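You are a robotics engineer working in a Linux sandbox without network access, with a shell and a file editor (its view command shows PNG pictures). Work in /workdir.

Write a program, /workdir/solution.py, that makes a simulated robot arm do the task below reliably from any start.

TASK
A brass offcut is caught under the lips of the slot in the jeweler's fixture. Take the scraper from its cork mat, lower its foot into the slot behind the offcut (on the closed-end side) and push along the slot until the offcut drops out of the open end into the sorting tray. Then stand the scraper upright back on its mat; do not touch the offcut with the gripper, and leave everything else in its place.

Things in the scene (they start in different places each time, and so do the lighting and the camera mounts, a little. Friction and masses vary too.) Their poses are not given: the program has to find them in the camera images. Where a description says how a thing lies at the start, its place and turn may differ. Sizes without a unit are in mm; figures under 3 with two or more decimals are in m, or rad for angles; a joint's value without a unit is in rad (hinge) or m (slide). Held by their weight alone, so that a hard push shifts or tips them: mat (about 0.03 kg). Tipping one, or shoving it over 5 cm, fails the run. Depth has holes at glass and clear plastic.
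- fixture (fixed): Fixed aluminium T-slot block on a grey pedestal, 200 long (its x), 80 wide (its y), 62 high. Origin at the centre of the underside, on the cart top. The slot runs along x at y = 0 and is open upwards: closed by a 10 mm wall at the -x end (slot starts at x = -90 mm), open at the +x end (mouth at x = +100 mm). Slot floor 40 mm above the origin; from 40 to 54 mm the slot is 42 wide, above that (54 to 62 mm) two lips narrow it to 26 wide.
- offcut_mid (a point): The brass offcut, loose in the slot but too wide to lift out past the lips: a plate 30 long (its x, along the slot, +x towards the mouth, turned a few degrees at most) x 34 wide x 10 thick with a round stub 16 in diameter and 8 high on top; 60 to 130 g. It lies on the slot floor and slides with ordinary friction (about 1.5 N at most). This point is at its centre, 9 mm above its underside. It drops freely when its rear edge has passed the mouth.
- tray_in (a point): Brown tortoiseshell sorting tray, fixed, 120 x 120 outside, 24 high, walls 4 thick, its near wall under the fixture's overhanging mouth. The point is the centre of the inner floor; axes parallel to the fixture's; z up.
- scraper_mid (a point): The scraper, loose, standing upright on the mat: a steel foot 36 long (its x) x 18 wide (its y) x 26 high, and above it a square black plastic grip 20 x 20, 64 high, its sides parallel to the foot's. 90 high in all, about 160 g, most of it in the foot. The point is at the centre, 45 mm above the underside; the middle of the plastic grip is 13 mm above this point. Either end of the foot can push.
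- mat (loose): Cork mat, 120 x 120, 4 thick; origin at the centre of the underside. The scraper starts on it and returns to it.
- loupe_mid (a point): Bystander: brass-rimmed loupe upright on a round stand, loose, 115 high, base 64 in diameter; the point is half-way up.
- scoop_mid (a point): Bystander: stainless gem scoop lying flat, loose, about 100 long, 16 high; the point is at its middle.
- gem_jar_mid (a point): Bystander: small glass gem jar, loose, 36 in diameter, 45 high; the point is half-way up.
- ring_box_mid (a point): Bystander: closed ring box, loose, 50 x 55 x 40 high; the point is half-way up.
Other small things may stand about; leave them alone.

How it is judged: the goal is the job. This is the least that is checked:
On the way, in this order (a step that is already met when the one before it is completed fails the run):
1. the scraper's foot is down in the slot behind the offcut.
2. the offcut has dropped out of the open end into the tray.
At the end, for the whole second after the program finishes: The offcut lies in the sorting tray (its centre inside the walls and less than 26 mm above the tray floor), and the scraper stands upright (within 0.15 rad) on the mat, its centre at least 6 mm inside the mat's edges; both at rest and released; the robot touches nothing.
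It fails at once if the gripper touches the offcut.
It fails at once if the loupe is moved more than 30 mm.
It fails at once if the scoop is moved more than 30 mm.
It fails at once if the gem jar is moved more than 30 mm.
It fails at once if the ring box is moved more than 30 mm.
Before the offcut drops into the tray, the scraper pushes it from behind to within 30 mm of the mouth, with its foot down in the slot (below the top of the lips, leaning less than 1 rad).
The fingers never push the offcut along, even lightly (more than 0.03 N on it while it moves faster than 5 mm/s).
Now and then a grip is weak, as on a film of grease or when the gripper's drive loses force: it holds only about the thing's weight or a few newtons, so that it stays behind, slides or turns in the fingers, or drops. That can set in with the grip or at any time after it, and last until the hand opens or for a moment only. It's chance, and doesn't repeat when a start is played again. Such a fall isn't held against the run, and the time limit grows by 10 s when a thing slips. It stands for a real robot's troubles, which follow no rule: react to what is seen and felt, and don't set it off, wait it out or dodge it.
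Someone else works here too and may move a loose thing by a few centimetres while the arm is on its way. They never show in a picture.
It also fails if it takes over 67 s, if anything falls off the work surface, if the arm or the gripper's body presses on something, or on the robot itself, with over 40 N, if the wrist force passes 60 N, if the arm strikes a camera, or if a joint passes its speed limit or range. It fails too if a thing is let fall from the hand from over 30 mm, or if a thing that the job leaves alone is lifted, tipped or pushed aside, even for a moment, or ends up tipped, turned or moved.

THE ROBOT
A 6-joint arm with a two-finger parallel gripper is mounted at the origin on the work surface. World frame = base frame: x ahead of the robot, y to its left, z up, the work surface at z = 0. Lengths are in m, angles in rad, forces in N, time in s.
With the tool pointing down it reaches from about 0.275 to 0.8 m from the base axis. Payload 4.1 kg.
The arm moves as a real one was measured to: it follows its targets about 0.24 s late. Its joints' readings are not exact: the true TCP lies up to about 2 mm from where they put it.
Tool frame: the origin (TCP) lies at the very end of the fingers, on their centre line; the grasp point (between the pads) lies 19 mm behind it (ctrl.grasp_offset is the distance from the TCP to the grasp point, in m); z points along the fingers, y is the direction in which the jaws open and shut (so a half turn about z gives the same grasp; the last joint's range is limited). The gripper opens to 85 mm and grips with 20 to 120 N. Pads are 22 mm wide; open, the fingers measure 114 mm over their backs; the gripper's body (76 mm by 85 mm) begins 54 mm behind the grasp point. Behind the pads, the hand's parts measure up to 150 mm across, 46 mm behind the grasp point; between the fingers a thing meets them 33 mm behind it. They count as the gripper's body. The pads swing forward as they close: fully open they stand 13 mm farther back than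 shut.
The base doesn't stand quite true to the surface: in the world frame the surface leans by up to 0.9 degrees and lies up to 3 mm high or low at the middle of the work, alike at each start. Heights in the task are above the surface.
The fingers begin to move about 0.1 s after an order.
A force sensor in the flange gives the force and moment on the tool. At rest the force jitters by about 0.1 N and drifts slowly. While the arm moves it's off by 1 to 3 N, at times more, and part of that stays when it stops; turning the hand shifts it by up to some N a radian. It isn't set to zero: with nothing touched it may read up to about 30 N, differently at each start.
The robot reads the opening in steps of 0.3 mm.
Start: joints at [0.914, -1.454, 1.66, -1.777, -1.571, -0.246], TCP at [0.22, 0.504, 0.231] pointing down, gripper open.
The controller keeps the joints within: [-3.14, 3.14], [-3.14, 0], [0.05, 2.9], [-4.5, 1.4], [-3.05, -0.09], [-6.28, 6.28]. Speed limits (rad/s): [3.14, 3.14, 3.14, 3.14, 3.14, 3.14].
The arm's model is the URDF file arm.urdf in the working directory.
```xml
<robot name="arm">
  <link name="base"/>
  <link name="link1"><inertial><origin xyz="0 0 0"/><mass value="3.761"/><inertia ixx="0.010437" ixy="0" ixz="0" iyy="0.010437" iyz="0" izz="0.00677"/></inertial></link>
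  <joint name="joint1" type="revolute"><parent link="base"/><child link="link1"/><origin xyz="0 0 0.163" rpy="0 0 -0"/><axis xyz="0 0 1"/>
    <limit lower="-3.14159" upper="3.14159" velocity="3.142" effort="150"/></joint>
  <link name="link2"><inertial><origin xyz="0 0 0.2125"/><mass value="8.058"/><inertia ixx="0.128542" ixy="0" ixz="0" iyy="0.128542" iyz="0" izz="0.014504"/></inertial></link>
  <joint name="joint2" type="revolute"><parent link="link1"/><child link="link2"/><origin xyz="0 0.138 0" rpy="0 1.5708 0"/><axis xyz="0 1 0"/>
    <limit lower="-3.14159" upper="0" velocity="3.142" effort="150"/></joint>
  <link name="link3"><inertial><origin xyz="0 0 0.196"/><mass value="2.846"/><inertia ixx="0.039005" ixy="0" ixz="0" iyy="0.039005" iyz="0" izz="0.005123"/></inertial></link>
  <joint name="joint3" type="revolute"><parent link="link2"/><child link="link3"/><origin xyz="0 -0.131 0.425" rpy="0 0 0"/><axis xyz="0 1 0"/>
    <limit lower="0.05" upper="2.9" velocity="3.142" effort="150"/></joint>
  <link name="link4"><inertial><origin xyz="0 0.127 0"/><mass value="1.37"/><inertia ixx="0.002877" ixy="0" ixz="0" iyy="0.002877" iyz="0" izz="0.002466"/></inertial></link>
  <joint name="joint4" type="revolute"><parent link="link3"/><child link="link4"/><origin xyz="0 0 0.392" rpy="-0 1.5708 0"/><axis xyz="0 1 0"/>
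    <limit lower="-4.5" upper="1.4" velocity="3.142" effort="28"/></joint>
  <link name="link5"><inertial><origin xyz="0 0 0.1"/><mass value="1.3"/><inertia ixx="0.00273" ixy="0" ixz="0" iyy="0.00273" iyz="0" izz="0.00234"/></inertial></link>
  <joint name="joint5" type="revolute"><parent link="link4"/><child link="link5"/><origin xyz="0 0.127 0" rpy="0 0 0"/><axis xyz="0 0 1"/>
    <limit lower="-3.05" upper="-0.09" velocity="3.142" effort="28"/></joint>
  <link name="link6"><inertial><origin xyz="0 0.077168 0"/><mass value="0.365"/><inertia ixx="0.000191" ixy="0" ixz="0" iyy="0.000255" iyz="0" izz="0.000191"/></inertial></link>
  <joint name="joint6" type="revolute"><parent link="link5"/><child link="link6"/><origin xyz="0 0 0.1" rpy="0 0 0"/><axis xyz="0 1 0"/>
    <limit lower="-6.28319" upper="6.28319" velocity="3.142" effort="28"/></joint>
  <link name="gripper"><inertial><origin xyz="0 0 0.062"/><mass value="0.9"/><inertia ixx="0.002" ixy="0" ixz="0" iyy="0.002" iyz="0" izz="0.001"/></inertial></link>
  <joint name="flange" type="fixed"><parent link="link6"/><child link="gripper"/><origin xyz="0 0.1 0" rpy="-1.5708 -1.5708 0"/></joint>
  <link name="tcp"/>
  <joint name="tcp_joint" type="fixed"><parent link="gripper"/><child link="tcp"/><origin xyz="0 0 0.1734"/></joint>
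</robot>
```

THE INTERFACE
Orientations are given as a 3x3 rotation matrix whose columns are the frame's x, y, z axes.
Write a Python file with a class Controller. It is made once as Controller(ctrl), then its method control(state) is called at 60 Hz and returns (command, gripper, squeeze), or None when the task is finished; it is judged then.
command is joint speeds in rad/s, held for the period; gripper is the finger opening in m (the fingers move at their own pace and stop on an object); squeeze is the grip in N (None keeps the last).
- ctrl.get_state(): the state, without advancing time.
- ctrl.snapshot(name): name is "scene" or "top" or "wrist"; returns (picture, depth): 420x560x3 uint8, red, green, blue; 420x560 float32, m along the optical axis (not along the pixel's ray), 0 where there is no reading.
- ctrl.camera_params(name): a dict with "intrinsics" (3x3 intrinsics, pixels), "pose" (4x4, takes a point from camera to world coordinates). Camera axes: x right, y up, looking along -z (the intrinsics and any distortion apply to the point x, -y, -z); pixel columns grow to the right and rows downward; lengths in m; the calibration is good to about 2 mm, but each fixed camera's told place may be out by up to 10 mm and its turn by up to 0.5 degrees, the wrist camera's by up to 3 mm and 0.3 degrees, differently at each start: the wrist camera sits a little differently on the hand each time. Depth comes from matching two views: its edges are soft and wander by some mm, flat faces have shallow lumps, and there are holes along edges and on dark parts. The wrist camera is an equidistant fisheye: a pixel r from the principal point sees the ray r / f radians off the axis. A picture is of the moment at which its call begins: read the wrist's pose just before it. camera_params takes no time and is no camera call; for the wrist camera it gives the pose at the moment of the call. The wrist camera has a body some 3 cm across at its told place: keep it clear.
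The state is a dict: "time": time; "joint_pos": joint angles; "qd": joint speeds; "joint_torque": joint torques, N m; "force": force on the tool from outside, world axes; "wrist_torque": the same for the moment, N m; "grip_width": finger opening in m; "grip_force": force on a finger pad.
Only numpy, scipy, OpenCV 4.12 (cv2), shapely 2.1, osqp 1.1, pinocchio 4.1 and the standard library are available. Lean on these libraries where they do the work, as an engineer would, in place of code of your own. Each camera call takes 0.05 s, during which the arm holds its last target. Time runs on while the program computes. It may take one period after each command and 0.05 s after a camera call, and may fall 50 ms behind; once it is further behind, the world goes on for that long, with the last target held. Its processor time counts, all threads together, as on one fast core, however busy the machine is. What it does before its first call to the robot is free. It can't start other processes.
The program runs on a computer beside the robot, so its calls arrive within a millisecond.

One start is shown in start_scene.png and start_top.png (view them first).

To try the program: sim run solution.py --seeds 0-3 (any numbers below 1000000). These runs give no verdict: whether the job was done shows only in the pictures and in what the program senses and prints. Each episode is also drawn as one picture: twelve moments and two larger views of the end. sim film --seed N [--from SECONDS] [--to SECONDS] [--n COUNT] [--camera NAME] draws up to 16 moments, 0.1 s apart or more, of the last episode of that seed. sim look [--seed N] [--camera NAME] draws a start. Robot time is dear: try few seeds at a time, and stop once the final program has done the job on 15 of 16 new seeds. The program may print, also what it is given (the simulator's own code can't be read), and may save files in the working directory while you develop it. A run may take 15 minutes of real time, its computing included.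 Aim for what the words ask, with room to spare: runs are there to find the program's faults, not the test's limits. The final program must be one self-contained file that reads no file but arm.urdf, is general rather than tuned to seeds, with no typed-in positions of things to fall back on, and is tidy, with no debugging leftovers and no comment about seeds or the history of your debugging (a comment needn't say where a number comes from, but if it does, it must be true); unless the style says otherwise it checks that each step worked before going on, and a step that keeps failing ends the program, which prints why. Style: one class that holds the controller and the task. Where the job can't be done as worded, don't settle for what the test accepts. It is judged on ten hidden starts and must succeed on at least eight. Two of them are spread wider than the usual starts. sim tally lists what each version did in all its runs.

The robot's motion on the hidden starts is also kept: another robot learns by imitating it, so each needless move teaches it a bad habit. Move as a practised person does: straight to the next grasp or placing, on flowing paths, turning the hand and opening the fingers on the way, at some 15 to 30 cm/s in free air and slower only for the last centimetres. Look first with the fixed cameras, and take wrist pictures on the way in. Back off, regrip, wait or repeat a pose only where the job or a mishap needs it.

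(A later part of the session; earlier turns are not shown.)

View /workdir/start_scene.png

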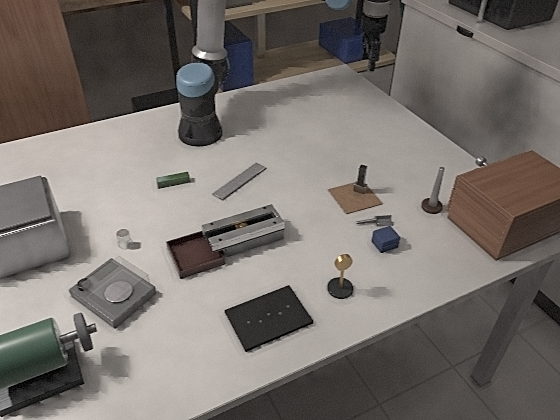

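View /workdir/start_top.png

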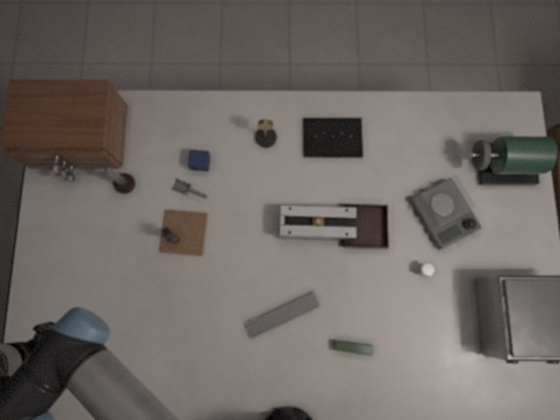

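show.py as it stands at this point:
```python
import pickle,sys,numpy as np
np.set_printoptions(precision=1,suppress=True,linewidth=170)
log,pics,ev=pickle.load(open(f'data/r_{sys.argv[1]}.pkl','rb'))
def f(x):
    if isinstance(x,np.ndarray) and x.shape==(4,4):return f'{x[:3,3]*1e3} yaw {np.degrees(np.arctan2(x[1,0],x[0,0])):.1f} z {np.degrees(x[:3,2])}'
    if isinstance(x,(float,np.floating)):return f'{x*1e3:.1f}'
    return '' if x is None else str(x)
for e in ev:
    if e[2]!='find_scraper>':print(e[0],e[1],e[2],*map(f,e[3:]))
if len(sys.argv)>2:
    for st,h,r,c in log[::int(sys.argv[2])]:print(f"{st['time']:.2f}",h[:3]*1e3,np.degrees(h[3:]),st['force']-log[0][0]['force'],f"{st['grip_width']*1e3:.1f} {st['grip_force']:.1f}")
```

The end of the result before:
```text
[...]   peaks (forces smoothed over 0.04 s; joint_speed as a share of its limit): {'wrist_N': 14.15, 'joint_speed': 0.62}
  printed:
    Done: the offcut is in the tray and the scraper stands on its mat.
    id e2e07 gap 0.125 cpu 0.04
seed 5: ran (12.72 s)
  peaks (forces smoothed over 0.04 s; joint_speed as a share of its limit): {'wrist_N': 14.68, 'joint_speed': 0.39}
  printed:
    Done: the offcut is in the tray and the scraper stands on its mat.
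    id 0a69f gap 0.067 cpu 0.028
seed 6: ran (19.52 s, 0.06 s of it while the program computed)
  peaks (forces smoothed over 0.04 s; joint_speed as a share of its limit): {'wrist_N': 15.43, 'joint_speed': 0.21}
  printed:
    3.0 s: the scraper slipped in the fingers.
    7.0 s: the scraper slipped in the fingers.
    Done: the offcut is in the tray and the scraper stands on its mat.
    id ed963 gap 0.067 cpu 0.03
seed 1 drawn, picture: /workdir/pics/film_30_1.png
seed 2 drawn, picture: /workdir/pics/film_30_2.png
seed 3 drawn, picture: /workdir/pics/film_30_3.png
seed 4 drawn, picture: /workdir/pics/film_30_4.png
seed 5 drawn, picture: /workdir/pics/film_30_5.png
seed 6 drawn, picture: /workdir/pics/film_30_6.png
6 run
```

```bash
cd /workdir; python3 show.py f58f0 3 | grep -v "mat\|fixt\|offcut" | awk '$1>2.0 && $1<6'; echo; python3 show.py ed963 3| grep -v "mat\|fixt\|offcut" | awk '$1>2.3 && $1<9'
```

```text
2.08 8 find_scraper< [460.3 214.6   5.8] yaw 82.6 z [ 0.3  0.3 57.3]
2.33 9 find_scraper< [460.  215.    5.8] yaw 81.0 z [ 0.3  0.3 57.3]
2.63 9 reach_standing< 
2.63 9 grip>
3.02 10 find_held [-0.2 -0.  47. ] yaw -90.0 z [  0.2  -0.  -57.3] 
3.02 10 grip< 
3.02 10 enter_slot>
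3.02 10 carry>
3.33 11 find_held [-0.3  2.  47. ] yaw -90.0 z [  0.2   0.  -57.3] 
3.58 12 find_held [-3.9  0.4 94.3] yaw -90.0 z [  0.2   0.  -57.3] 
3.58 12 recover>
3.65 13 find_held [ -7.6  -0.7 106.8] yaw -90.0 z [  0.2   0.  -57.3] 
3.65 13 set_down>
3.72 14 find_held [-13.5  -3.5 117. ] yaw -90.0 z [  0.1   0.  -57.3] 
3.72 14 release>
4.07 14 release< 
4.07 14 set_down< 
4.17 15 find_scraper< [458.4 214.3   5.5] yaw 78.7 z [ 0.3  0.3 57.3]
4.17 15 recover< 
4.17 15 reach_standing>
4.4 16 find_scraper< [458.6 214.9   5.5] yaw 80.5 z [ 0.3  0.3 57.3]
4.65 17 find_scraper< [458.3 214.7   5.6] yaw 78.8 z [ 0.3  0.3 57.3]
4.9 18 find_scraper< [458.1 214.1   5.8] yaw 80.5 z [ 0.3  0.3 57.3]
5.22 18 reach_standing< 
5.22 18 grip>
5.6 19 find_held [-0.2 -1.  46.9] yaw -90.0 z [  0.2  -0.  -57.3] 
5.6 19 grip< 
5.6 19 enter_slot>
5.6 19 carry>
5.92 20 find_held [-0.2  0.4 46.7] yaw -90.0 z [  0.3   0.  -57.3] 
2.10 [456.8 220.9 124.3] [-6.6 -0. ] [-2.1 -1.9 -0.1] 49.9 0.0
2.15 [458.4 218.7 120.4] [-7.5 -0. ] [-2.5 -2.2  0.6] 49.9 0.0
2.20 [459.6 217.1 115.5] [-8.3 -0. ] [-2.9 -1.4  0.5] 49.9 0.0
2.25 [460.4 216.1 109.6] [-8.6 -0. ] [-3.5 -1.6  0.7] 49.9 0.0
2.35 [461.  215.2  95.6] [-8.1 -0. ] [-2.  -1.1 -0.1] 49.9 0.0
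2.40 [461.  215.1  88.3] [-7.8 -0. ] [-2.4 -1.3  0.8] 49.9 0.0
2.45 [461.  215.   81.2] [-7.6 -0. ] [-2.5 -1.3 -0.5] 49.9 0.0
2.50 [461.  215.   74.3] [-7.7  0. ] [-2.5 -1.6 -0.7] 49.9 0.0
2.55 [460.8 215.1  68.2] [-7.9  0. ] [-2.9 -1.5 -0.5] 49.9 0.0
2.60 [460.7 215.1  63. ] [-8.3  0. ] [-2.2 -1.9  0.2] 49.9 0.0
2.65 [460.5 215.2  59. ] [-8.6  0. ] [-2.1 -1.4 -0.7] 49.9 0.0
2.70 [460.4 215.2  56.2] [-8.8  0. ] [-2.6 -2.1  0.6] 49.9 0.0
2.75 [460.4 215.2  54.5] [-8.9  0. ] [-1.6 -0.9 -0.2] 48.5 0.0
2.80 [460.3 215.2  53.6] [-8.9  0. ] [-2.2 -1.1 -0. ] 41.7 0.0
2.85 [460.3 215.2  53.2] [-8.9  0. ] [-2.3 -1.2 -0. ] 34.1 0.0
2.90 [460.3 215.2  53. ] [-8.9  0. ] [-2.5 -1.4 -0.2] 26.8 0.0
2.95 [460.4 215.3  52.9] [-8.9  0. ] [-3.1 -0.5  3.9] 19.5 36.9
3.05 [460.3 215.2  52.9] [-9. -0.] [-3.5 -1.8  3.2] 19.5 42.0
3.10 [460.3 215.2  52.9] [-9. -0.] [-3.5 -1.7  2.1] 19.5 41.9
3.15 [460.2 215.2  53.1] [-9.  0.] [-1.5 -1.3 -2.1] 19.5 41.5
3.20 [460.1 215.2  54.2] [-9.  0.] [-2.3 -2.  -2.3] 19.5 40.6
3.25 [460.  215.2  56.7] [-9.   0.1] [-2.3 -2.  -2.5] 19.7 28.5
3.35 [460.2 215.2  67.4] [-9.   0.1] [-1.5 -2.2 -1.9] 19.7 12.6
3.40 [460.5 215.2  75.4] [-9.   0.1] [-2.  -1.5 -1.7] 19.7 7.5
3.45 [460.8 215.2  84.1] [-9.   0.1] [-3.  -0.6 -1.3] 19.7 5.6
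3.50 [461.5 214.9  93.8] [-9.  0.] [-2.7 -1.5 -0.6] 19.7 6.8
3.60 [465.7 212.2 112.5] [-9.1 -0. ] [-3.1 -1.2  1. ] 5.6 0.0
3.75 [478.7 202.6 132.3] [-9.6 -0. ] [-3.1 -1.3  1.4] 0.0 0.0
3.80 [482.3 199.8 136.3] [-9.8 -0.1] [-1.6 -1.4  1.8] 0.0 0.0
3.85 [484.5 198.  138.7] [-9.9 -0.1] [-2.  -1.5  1.5] 3.7 0.0
3.90 [485.5 197.1 139.9] [-9.9 -0. ] [-2.2 -1.7  0.5] 10.7 0.0
3.95 [485.9 196.7 140.4] [-9.9 -0. ] [-2.3 -1.3  0.6] 18.3 0.0
4.00 [486.  196.5 140.7] [-9.9 -0. ] [-2.3 -1.2  0.4] 25.7 0.0
4.05 [486.1 196.3 140.8] [-9.9 -0. ] [-2.1 -1.8  0.2] 33.3 0.0
4.15 [486.2 196.3 141. ] [-9.9 -0. ] [-2.3 -1.4  0.3] 48.2 0.0
4.20 [486.2 196.2 141. ] [-9.9 -0. ] [-2.4 -1.7  0.2] 49.9 0.0
4.25 [486.1 196.3 141. ] [-9.9 -0. ] [-2.2 -1.7 -0. ] 49.9 0.0
4.30 [485.8 196.5 140.8] [-9.9 -0. ] [-1.4 -2.2  0.4] 49.9 0.0
4.40 [482.3 198.9 138.8] [-10.  -0.] [-1.  -1.5  0.6] 49.9 0.0
4.45 [478.8 201.3 136.8] [-10.  -0.] [-1.5 -0.9  0.5] 49.9 0.0
4.50 [474.6 204.2 134.3] [-9.9 -0. ] [-3.  -0.3  0.9] 49.9 0.0
4.55 [470.1 207.3 131.5] [-9.9 -0. ] [-2.3 -1.3  0.5] 49.9 0.0
4.65 [462.9 212.4 124.7] [-9.7 -0. ] [-2.6 -2.   0.5] 49.9 0.0
4.70 [461.  213.8 120.7] [-9.6 -0. ] [-2.7 -1.9  0.9] 49.9 0.0
4.75 [460.  214.5 116.3] [-9.6 -0. ] [-2.6 -1.   0.3] 49.9 0.0
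4.80 [459.6 214.9 110.9] [-9.7 -0. ] [-2.1 -1.1  0.4] 49.9 0.0
4.90 [459.3 215.1  97.6] [-10.4  -0. ] [-2.6 -1.7  0. ] 49.9 0.0
4.95 [459.2 215.   90.3] [-10.8  -0. ] [-2.7 -1.3 -0.3] 49.9 0.0
5.00 [459.1 215.   83.2] [-11.  -0.] [-2.8 -1.  -1.7] 49.9 0.0
5.05 [459.1 215.   76.2] [-11.   0.] [-3.2 -1.6 -0.2] 49.9 0.0
5.10 [458.9 214.8  69.9] [-10.7   0. ] [-1.9 -2.1 -1.3] 49.9 0.0
5.15 [458.8 214.7  64.4] [-10.3   0. ] [-2.8 -2.1 -0.4] 49.9 0.0
5.20 [458.6 214.5  60. ] [-10.   0.] [-2.7 -1.2 -1. ] 49.9 0.0
5.25 [458.5 214.4  56.9] [-9.7  0. ] [-2.5 -1.3 -0.4] 49.9 0.0
5.30 [458.5 214.4  54.9] [-9.6  0. ] [-2.7 -0.9 -0.6] 49.9 0.0
5.35 [458.4 214.4  53.8] [-9.5  0. ] [-2.9 -1.2  0.1] 46.5 0.0
5.40 [458.4 214.4  53.2] [-9.5  0. ] [-3.  -1.2  0.3] 39.2 0.0
5.45 [458.4 214.4  53. ] [-9.5  0. ] [-2.6 -1.4  0.3] 31.9 0.0
5.50 [458.4 214.4  52.9] [-9.5  0. ] [-3.1 -1.4  0.3] 24.3 0.0
5.55 [458.4 214.4  52.8] [-9.5 -0. ] [-2.7 -1.8  1.8] 19.5 42.8
5.65 [458.4 214.3  52.8] [-9.5 -0. ] [-3.4 -1.2  1.8] 19.5 42.8
5.70 [458.4 214.3  52.9] [-9.5 -0. ] [-2.8 -1.4  0.8] 19.5 42.6
5.75 [458.2 214.3  53.3] [-9.5  0. ] [-3.  -1.8 -1.9] 19.5 42.4
5.80 [458.1 214.3  54.8] [-9.5  0.1] [-2.7 -1.5 -2.1] 19.5 42.4
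5.85 [458.1 214.3  57.9] [-9.5  0.1] [-2.8 -2.  -2.7] 19.5 42.4
5.95 [458.3 214.3  69.9] [-9.5  0.1] [-2.6 -1.3 -2.9] 19.5 42.4

2.5 8 find_held [-0.3  0.  46.9] yaw -90.0 z [  0.5  -0.  -57.3] 
2.75 9 find_held [-0.2  1.1 47. ] yaw -90.0 z [  0.5   0.  -57.3] 
3.0 10 find_held [-0.1  1.1 52.7] yaw -90.0 z [  0.5  -0.  -57.3] 
3.0 10 recover>
3.07 11 find_held [-0.2  0.3 52.8] yaw -90.0 z [  0.6  -0.  -57.3] 
3.07 11 set_down>
3.13 12 find_held [-0.3  1.4 52.7] yaw -90.0 z [  0.8  -0.  -57.3] 
3.13 12 carry>
3.2 13 find_held [-0.2  1.1 52.7] yaw -90.0 z [  0.6   0.  -57.3] 
3.3 13 carry< 
3.3 13 lower>
3.45 14 find_held [-0.1  1.4 52.7] yaw -90.0 z [  0.5  -0.  -57.3] 
3.7 15 find_held [ 0.   1.  52.7] yaw -90.0 z [  0.4  -0.  -57.3] 
4.28 15 lower< 
4.28 15 release>
4.5 15 release< 
4.5 15 set_down< 
4.6 16 find_scraper< [370.1 395.8   9. ] yaw 129.9 z [ 0.5  0.  57.3]
4.6 16 recover< 
4.8 16 grip>
5.18 17 find_held [-0.1  0.1 47.1] yaw -90.0 z [  0.4  -0.  -57.3] 
5.18 17 grip< 
5.18 17 enter_slot>
5.18 17 carry>
5.52 18 find_held [-0.4  0.9 47.1] yaw -90.0 z [  0.6  -0.  -57.3] 
5.77 19 find_held [-0.3  0.5 47. ] yaw -90.0 z [  0.6  -0.  -57.3] 
6.02 20 find_held [-0.2  0.6 47. ] yaw -90.0 z [  0.4  -0.  -57.3] 
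6.27 21 find_held [-0.3  0.3 47.1] yaw -90.0 z [  0.4  -0.  -57.3] 
6.52 22 find_held [-0.3  0.  47.1] yaw -90.0 z [  0.5  -0.  -57.3] 
6.77 23 find_held [-0.2  1.  48.6] yaw -90.0 z [  0.4  -0.  -57.3] 
7.02 24 find_held [-0.3  1.5 52.4] yaw -90.0 z [  0.5  -0.  -57.3] 
7.02 24 recover>
7.08 25 find_held [-0.3  1.3 52.5] yaw -90.0 z [  0.5  -0.  -57.3] 
7.08 25 set_down>
7.15 26 find_held [-0.5  1.2 52.4] yaw -90.0 z [  0.6  -0.  -57.3] 
7.15 26 lower>
7.4 27 find_held [-0.3  0.4 52.3] yaw -90.0 z [  0.5   0.  -57.3] 
7.65 28 find_held [-0.5  0.2 52.4] yaw -90.0 z [  0.6  -0.  -57.3] 
8.25 28 lower< 
8.25 28 release>
8.47 28 release< 
8.47 28 set_down< 
8.57 29 find_scraper< [505.5 166.4   4. ] yaw 105.7 z [ 0.5  0.  57.3]
8.57 29 recover< 
8.78 29 grip>
2.35 [399.1 371.   56.7] [43.5  0. ] [ 1.3 -0.8 -2.8] 19.5 42.7
2.40 [399.1 370.9  59.3] [43.5  0.1] [ 1.  -0.6 -3.5] 19.5 42.7
2.45 [399.1 370.9  63.6] [43.5  0.1] [ 1.1 -1.1 -3. ] 19.5 42.7
2.55 [399.4 371.1  77.9] [43.5  0.1] [ 1.4 -1.2 -1. ] 19.5 42.7
2.60 [399.6 371.2  86.8] [43.5  0.1] [ 1.3 -1.7 -2.1] 19.5 42.7
2.65 [399.8 371.2  96.5] [43.5  0.1] [ 1.5 -1.5 -1.1] 19.5 42.8
2.70 [400.1 371.1 106.4] [43.5  0. ] [ 1.1 -0.4 -1. ] 19.7 20.6
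2.80 [401.  369.8 124. ] [43.3 -0. ] [ 1.  -1.8 -1.6] 19.5 45.7
2.85 [401.6 368.5 130.5] [43.2 -0. ] [ 1.2 -0.7 -1. ] 19.5 45.5
2.90 [402.5 366.6 135.2] [43. -0.] [ 0.7 -0.9 -0.8] 19.5 45.5
2.95 [403.8 364.  138. ] [42.7 -0. ] [ 0.9 -0.5 -1.7] 19.5 45.5
3.15 [412.5 347.4 140.6] [40.9  0. ] [ 1.6 -0.9 -1.2] 19.5 45.5
3.25 [415.8 341.  140.7] [40.2  0. ] [ 2.2 -1.4 -1.8] 19.5 45.5
3.30 [416.5 339.7 140.7] [40.  0.] [ 2.2 -2.5 -1.9] 19.5 45.5
3.35 [416.4 339.5 140.7] [39.9  0. ] [ 2.5 -2.2 -2.2] 19.5 45.5
3.40 [415.5 340.4 140.7] [39.9  0. ] [ 2.2 -2.2 -1.6] 19.5 45.5
3.50 [410.3 347.  138.8] [39.8  0. ] [ 2.4 -1.8 -1.3] 19.5 45.5
3.55 [406.2 352.  136.3] [39.8 -0. ] [ 2.5 -3.2 -1.3] 19.5 45.5
3.60 [401.3 358.4 132.2] [39.8 -0. ] [ 2.1 -2.3 -0.3] 19.5 45.5
3.65 [395.7 365.5 126.4] [39.8 -0. ] [ 1.2 -2.1 -1.2] 19.5 45.5
3.75 [384.3 379.6 110.5] [39.9 -0. ] [ 0.8 -1.9 -2.4] 19.5 45.5
3.80 [379.5 385.4 101.9] [39.9  0. ] [ 1.1 -0.3 -1.6] 19.5 45.5
3.85 [375.6 390.   93.1] [39.9  0. ] [ 0.5 -0.2 -3.1] 19.5 45.5
3.90 [372.8 393.1  84.8] [39.9  0. ] [ 1.2 -0.1 -2.2] 19.5 45.5
3.95 [371.  394.9  77.5] [39.9  0.1] [ 1.9 -0.6 -3.2] 19.5 45.5
4.00 [370.1 395.7  71.6] [39.9  0.1] [ 1.1 -1.1 -2.2] 19.5 45.5
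4.05 [369.5 396.   67.3] [39.9  0.1] [ 1.8 -1.3 -2.2] 19.5 45.5
4.10 [369.3 396.2  64.7] [39.9  0.1] [ 1.7 -1.6 -2.4] 19.5 45.5
4.15 [369.1 396.3  63.3] [39.9  0.1] [ 2.  -1.7 -2.2] 19.5 45.5
4.20 [369.1 396.3  62.5] [39.9  0.1] [ 2.3 -1.4 -1.8] 19.5 45.5
4.25 [369.  396.4  62. ] [39.9  0. ] [ 2.1 -1.5 -1.7] 19.5 45.5
4.30 [369.1 396.4  61.5] [39.9  0. ] [ 0.1 -3.1  7.8] 19.5 46.9
4.35 [369.3 396.6  61.5] [39.9 -0. ] [-1.4 -3.5 13.9] 19.5 47.8
4.40 [369.3 396.6  61.4] [39.9 -0.1] [ 1.8 -0.9  0.5] 20.9 0.0
4.45 [369.1 396.5  61.2] [39.9 -0. ] [ 1.8 -1.5 -0.2] 27.9 0.0
4.50 [369.1 396.4  61.2] [39.9  0. ] [ 1.9 -1.9  0.1] 35.2 0.0
4.60 [369.1 396.4  61.4] [39.9  0. ] [ 1.6 -2.4  0.5] 49.4 0.0
4.65 [369.  396.4  61.4] [39.9  0. ] [ 1.8 -1.9  0.2] 49.9 0.0
4.70 [369.1 396.4  61.4] [39.9  0. ] [ 1.5 -1.9  0.2] 49.9 0.0
4.75 [369.2 396.3  61.1] [39.9  0. ] [ 1.2 -2.3  0.6] 49.9 0.0
4.80 [369.5 396.3  60.2] [39.9  0. ] [ 1.6 -1.9  0.6] 49.9 0.0
4.85 [369.8 396.1  58.9] [39.9  0. ] [ 1.5 -1.2  0.2] 49.9 0.0
4.90 [370.1 396.   57.6] [39.9  0. ] [ 1.4 -0.9 -0.3] 49.9 0.0
4.95 [370.3 395.9  56.7] [39.9  0. ] [ 1.5 -1.3 -0.3] 44.0 0.0
5.00 [370.4 395.8  56.3] [39.9  0. ] [ 1.3 -1.6 -0. ] 36.7 0.0
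5.05 [370.4 395.8  56.1] [39.9  0. ] [ 1.  -1.4  0.1] 29.3 0.0
5.10 [370.5 395.8  56. ] [39.9  0. ] [ 0.4 -1.1  1.7] 21.7 1.2
5.20 [370.5 395.8  56. ] [39.9 -0. ] [ 0.7 -1.8  1.3] 19.5 43.2
5.25 [370.5 395.8  56. ] [39.9 -0. ] [ 0.6 -2.   1.1] 19.5 43.2
5.30 [370.4 395.8  56.1] [39.9  0. ] [ 1.1 -1.4 -1.9] 19.5 42.9
5.35 [370.3 395.7  56.8] [39.9  0. ] [ 0.9 -1.4 -2.5] 19.5 42.9
5.40 [370.3 395.6  58.7] [39.9  0.1] [ 1.4 -1.3 -2.7] 19.5 42.8
5.45 [370.3 395.6  62.4] [39.9  0.1] [ 1.8 -1.5 -2.6] 19.5 42.8
5.55 [370.5 395.7  75.6] [39.9  0.1] [ 1.8 -2.2 -1.2] 19.5 42.8
5.60 [370.7 395.9  84.3] [39.9  0.1] [ 1.6 -1.2 -2.3] 19.5 42.8
5.65 [370.9 396.   93.7] [39.9  0.1] [ 1.8 -1.2 -2.1] 19.5 42.8
5.70 [371.1 396.  103.6] [39.9  0. ] [ 0.9 -0.4 -1.6] 19.5 42.8
5.80 [371.9 395.  121.8] [39.8 -0. ] [ 0.8 -1.7 -1. ] 19.5 42.8
5.85 [372.4 394.1 128.9] [39.7 -0. ] [ 1.4 -1.5 -1.3] 19.5 42.8
5.90 [373.1 392.6 134.2] [39.6 -0. ] [ 1.6 -0.6 -1.2] 19.5 42.8
5.95 [374.2 390.5 137.5] [39.4 -0. ] [ 1.6 -0.2 -1.5] 19.5 42.8
6.05 [377.5 384.3 140.2] [38.8 -0. ] [ 1.5 -1.  -1.1] 19.5 42.8
6.10 [379.6 380.4 140.6] [38.4  0. ] [ 0.5 -1.1 -0.9] 19.5 42.8
6.15 [382.3 375.7 140.7] [37.9  0. ] [ 1.4 -0.3 -1.6] 19.5 42.8
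6.20 [385.4 370.3 140.8] [37.4  0. ] [ 1.1 -0.7 -1. ] 19.5 42.8
6.30 [393.3 357.  141. ] [36.1  0. ] [ 1.8 -1.4 -1.8] 19.5 42.8
6.35 [397.8 349.4 141. ] [35.4  0. ] [ 1.1 -0.6 -1.4] 19.5 42.8
6.40 [402.7 341.2 141. ] [34.6  0. ] [ 0.1 -1.4 -2.1] 19.5 42.8
6.45 [408.1 332.1 141. ] [33.7  0. ] [ 1.3 -1.7 -2.2] 19.5 42.8
6.55 [420.4 311.4 141. ] [31.7  0. ] [ 1.9 -2.7 -1.2] 19.5 42.8
6.60 [426.8 300.5 141. ] [30.6  0. ] [ 2.  -1.6 -1.9] 19.5 43.0
6.65 [433.6 289.  141. ] [29.4  0. ] [ 0.8 -1.8 -2.4] 19.7 28.2
6.70 [440.8 276.8 141. ] [28.3  0. ] [ 2.4 -1.5 -2.2] 19.7 17.6
6.80 [456.4 250.5 141. ] [25.7  0. ] [ 3.2 -2.6 -1.2] 19.5 45.4
6.85 [464.2 237.2 141. ] [24.4  0. ] [ 1.7 -1.5 -0.9] 19.5 45.4
6.90 [472.2 223.5 141. ] [23.  0.] [ 2.  -3.6 -1.7] 19.5 45.4
6.95 [480.4 209.5 141. ] [21.7  0. ] [ 2.1 -2.1 -0.6] 19.5 45.5
7.10 [505.9 166.  141.1] [17.4  0. ] [ 2.  -2.9 -1.1] 19.5 45.5
7.20 [520.4 140.3 141. ] [14.9  0. ] [ 3.8 -5.1 -2. ] 19.5 45.5
7.25 [525.  131.6 141. ] [14.1  0. ] [ 4.1 -5.5 -1.9] 19.5 45.5
7.30 [527.2 127.1 140.6] [13.6  0. ] [ 3.5 -5.1 -0.3] 19.5 45.6
7.35 [527.4 126.3 139.3] [13.4  0. ] [ 2.9 -5.1 -0.6] 19.5 45.6
7.45 [523.9 132.6 132.7] [13.2 -0. ] [ 2.4 -3.8 -1.4] 19.5 45.6
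7.50 [521.2 137.9 127.5] [13.2 -0. ] [ 2.8 -4.9 -1.2] 19.5 45.6
7.55 [517.9 144.1 120.7] [13.2 -0. ] [ 2.8 -4.2 -1.1] 19.5 45.6
7.60 [514.6 150.4 112.7] [13.2 -0. ] [ 2.3 -3.8 -1.3] 19.5 45.6
7.70 [509.2 160.3  94.8] [13.2  0. ] [ 2.7 -2.  -1.1] 19.5 45.6
7.75 [507.6 163.2  86.2] [13.2  0. ] [ 2.8 -3.3 -2.1] 19.5 45.6
7.80 [506.6 164.7  78.3] [13.2  0. ] [ 2.1 -3.4 -1.8] 19.5 45.6
7.85 [506.  165.4  71.5] [13.2  0.1] [ 2.4 -3.  -1.9] 19.5 45.6
7.90 [505.7 165.7  66. ] [13.2  0.1] [ 2.5 -4.2 -1.9] 19.5 45.6
7.95 [505.4 165.8  62.1] [13.2  0.1] [ 2.6 -3.8 -1.8] 19.5 45.6
8.00 [505.3 165.9  59.8] [13.2  0.1] [ 3.  -4.1 -2.2] 19.5 45.6
8.05 [505.2 165.9  58.5] [13.2  0.1] [ 2.5 -3.8 -1.8] 19.5 45.6
8.10 [505.2 166.   57.8] [13.2  0. ] [ 2.1 -3.9 -1.3] 19.5 45.6
8.15 [505.2 166.   57.3] [13.2  0. ] [ 2.  -3.9 -1.2] 19.5 45.6
8.20 [505.2 166.   56.8] [13.2  0. ] [ 2.4 -4.3 -1.4] 19.5 45.6
8.25 [505.2 166.   56.3] [13.2  0. ] [ 2.  -3.6  5.5] 19.5 46.6
8.30 [505.7 166.   56.2] [13.2 -0.1] [ 0.5 -3.6 14.2] 19.5 47.7
8.35 [505.9 166.   56.2] [13.2 -0.1] [ 0.7 -3.6 12.9] 19.5 47.8
8.40 [505.4 166.   55.8] [13.2 -0. ] [ 2.5 -3.4  0.1] 25.4 0.0
8.45 [505.3 166.   55.7] [13.2  0. ] [ 2.7 -3.3  0.4] 32.7 0.0
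8.55 [505.2 166.   56. ] [13.2  0. ] [ 2.5 -3.6  0.2] 47.7 0.0
8.60 [505.3 166.   56.1] [13.2  0. ] [ 2.6 -3.2  0.4] 49.9 0.0
8.65 [505.3 166.   56.1] [13.2  0. ] [ 2.6 -2.9  0.5] 49.9 0.0
8.70 [505.3 166.   56. ] [13.3  0. ] [ 2.9 -3.2  1. ] 49.9 0.0
8.75 [505.4 166.1  55.3] [13.7 -0. ] [ 2.6 -3.4  1.2] 49.9 0.0
8.80 [505.6 166.2  54.2] [14.2 -0. ] [ 2.4 -3.4  0. ] 49.9 0.0
8.85 [505.7 166.3  52.9] [14.8  0. ] [ 2.3 -3.7  0.8] 49.9 0.0
8.90 [505.8 166.3  51.9] [15.2  0. ] [ 2.6 -4.1  0.2] 48.5 0.0
8.95 [505.8 166.4  51.4] [15.4  0. ] [ 2.6 -2.7  0.2] 41.7 0.0
```

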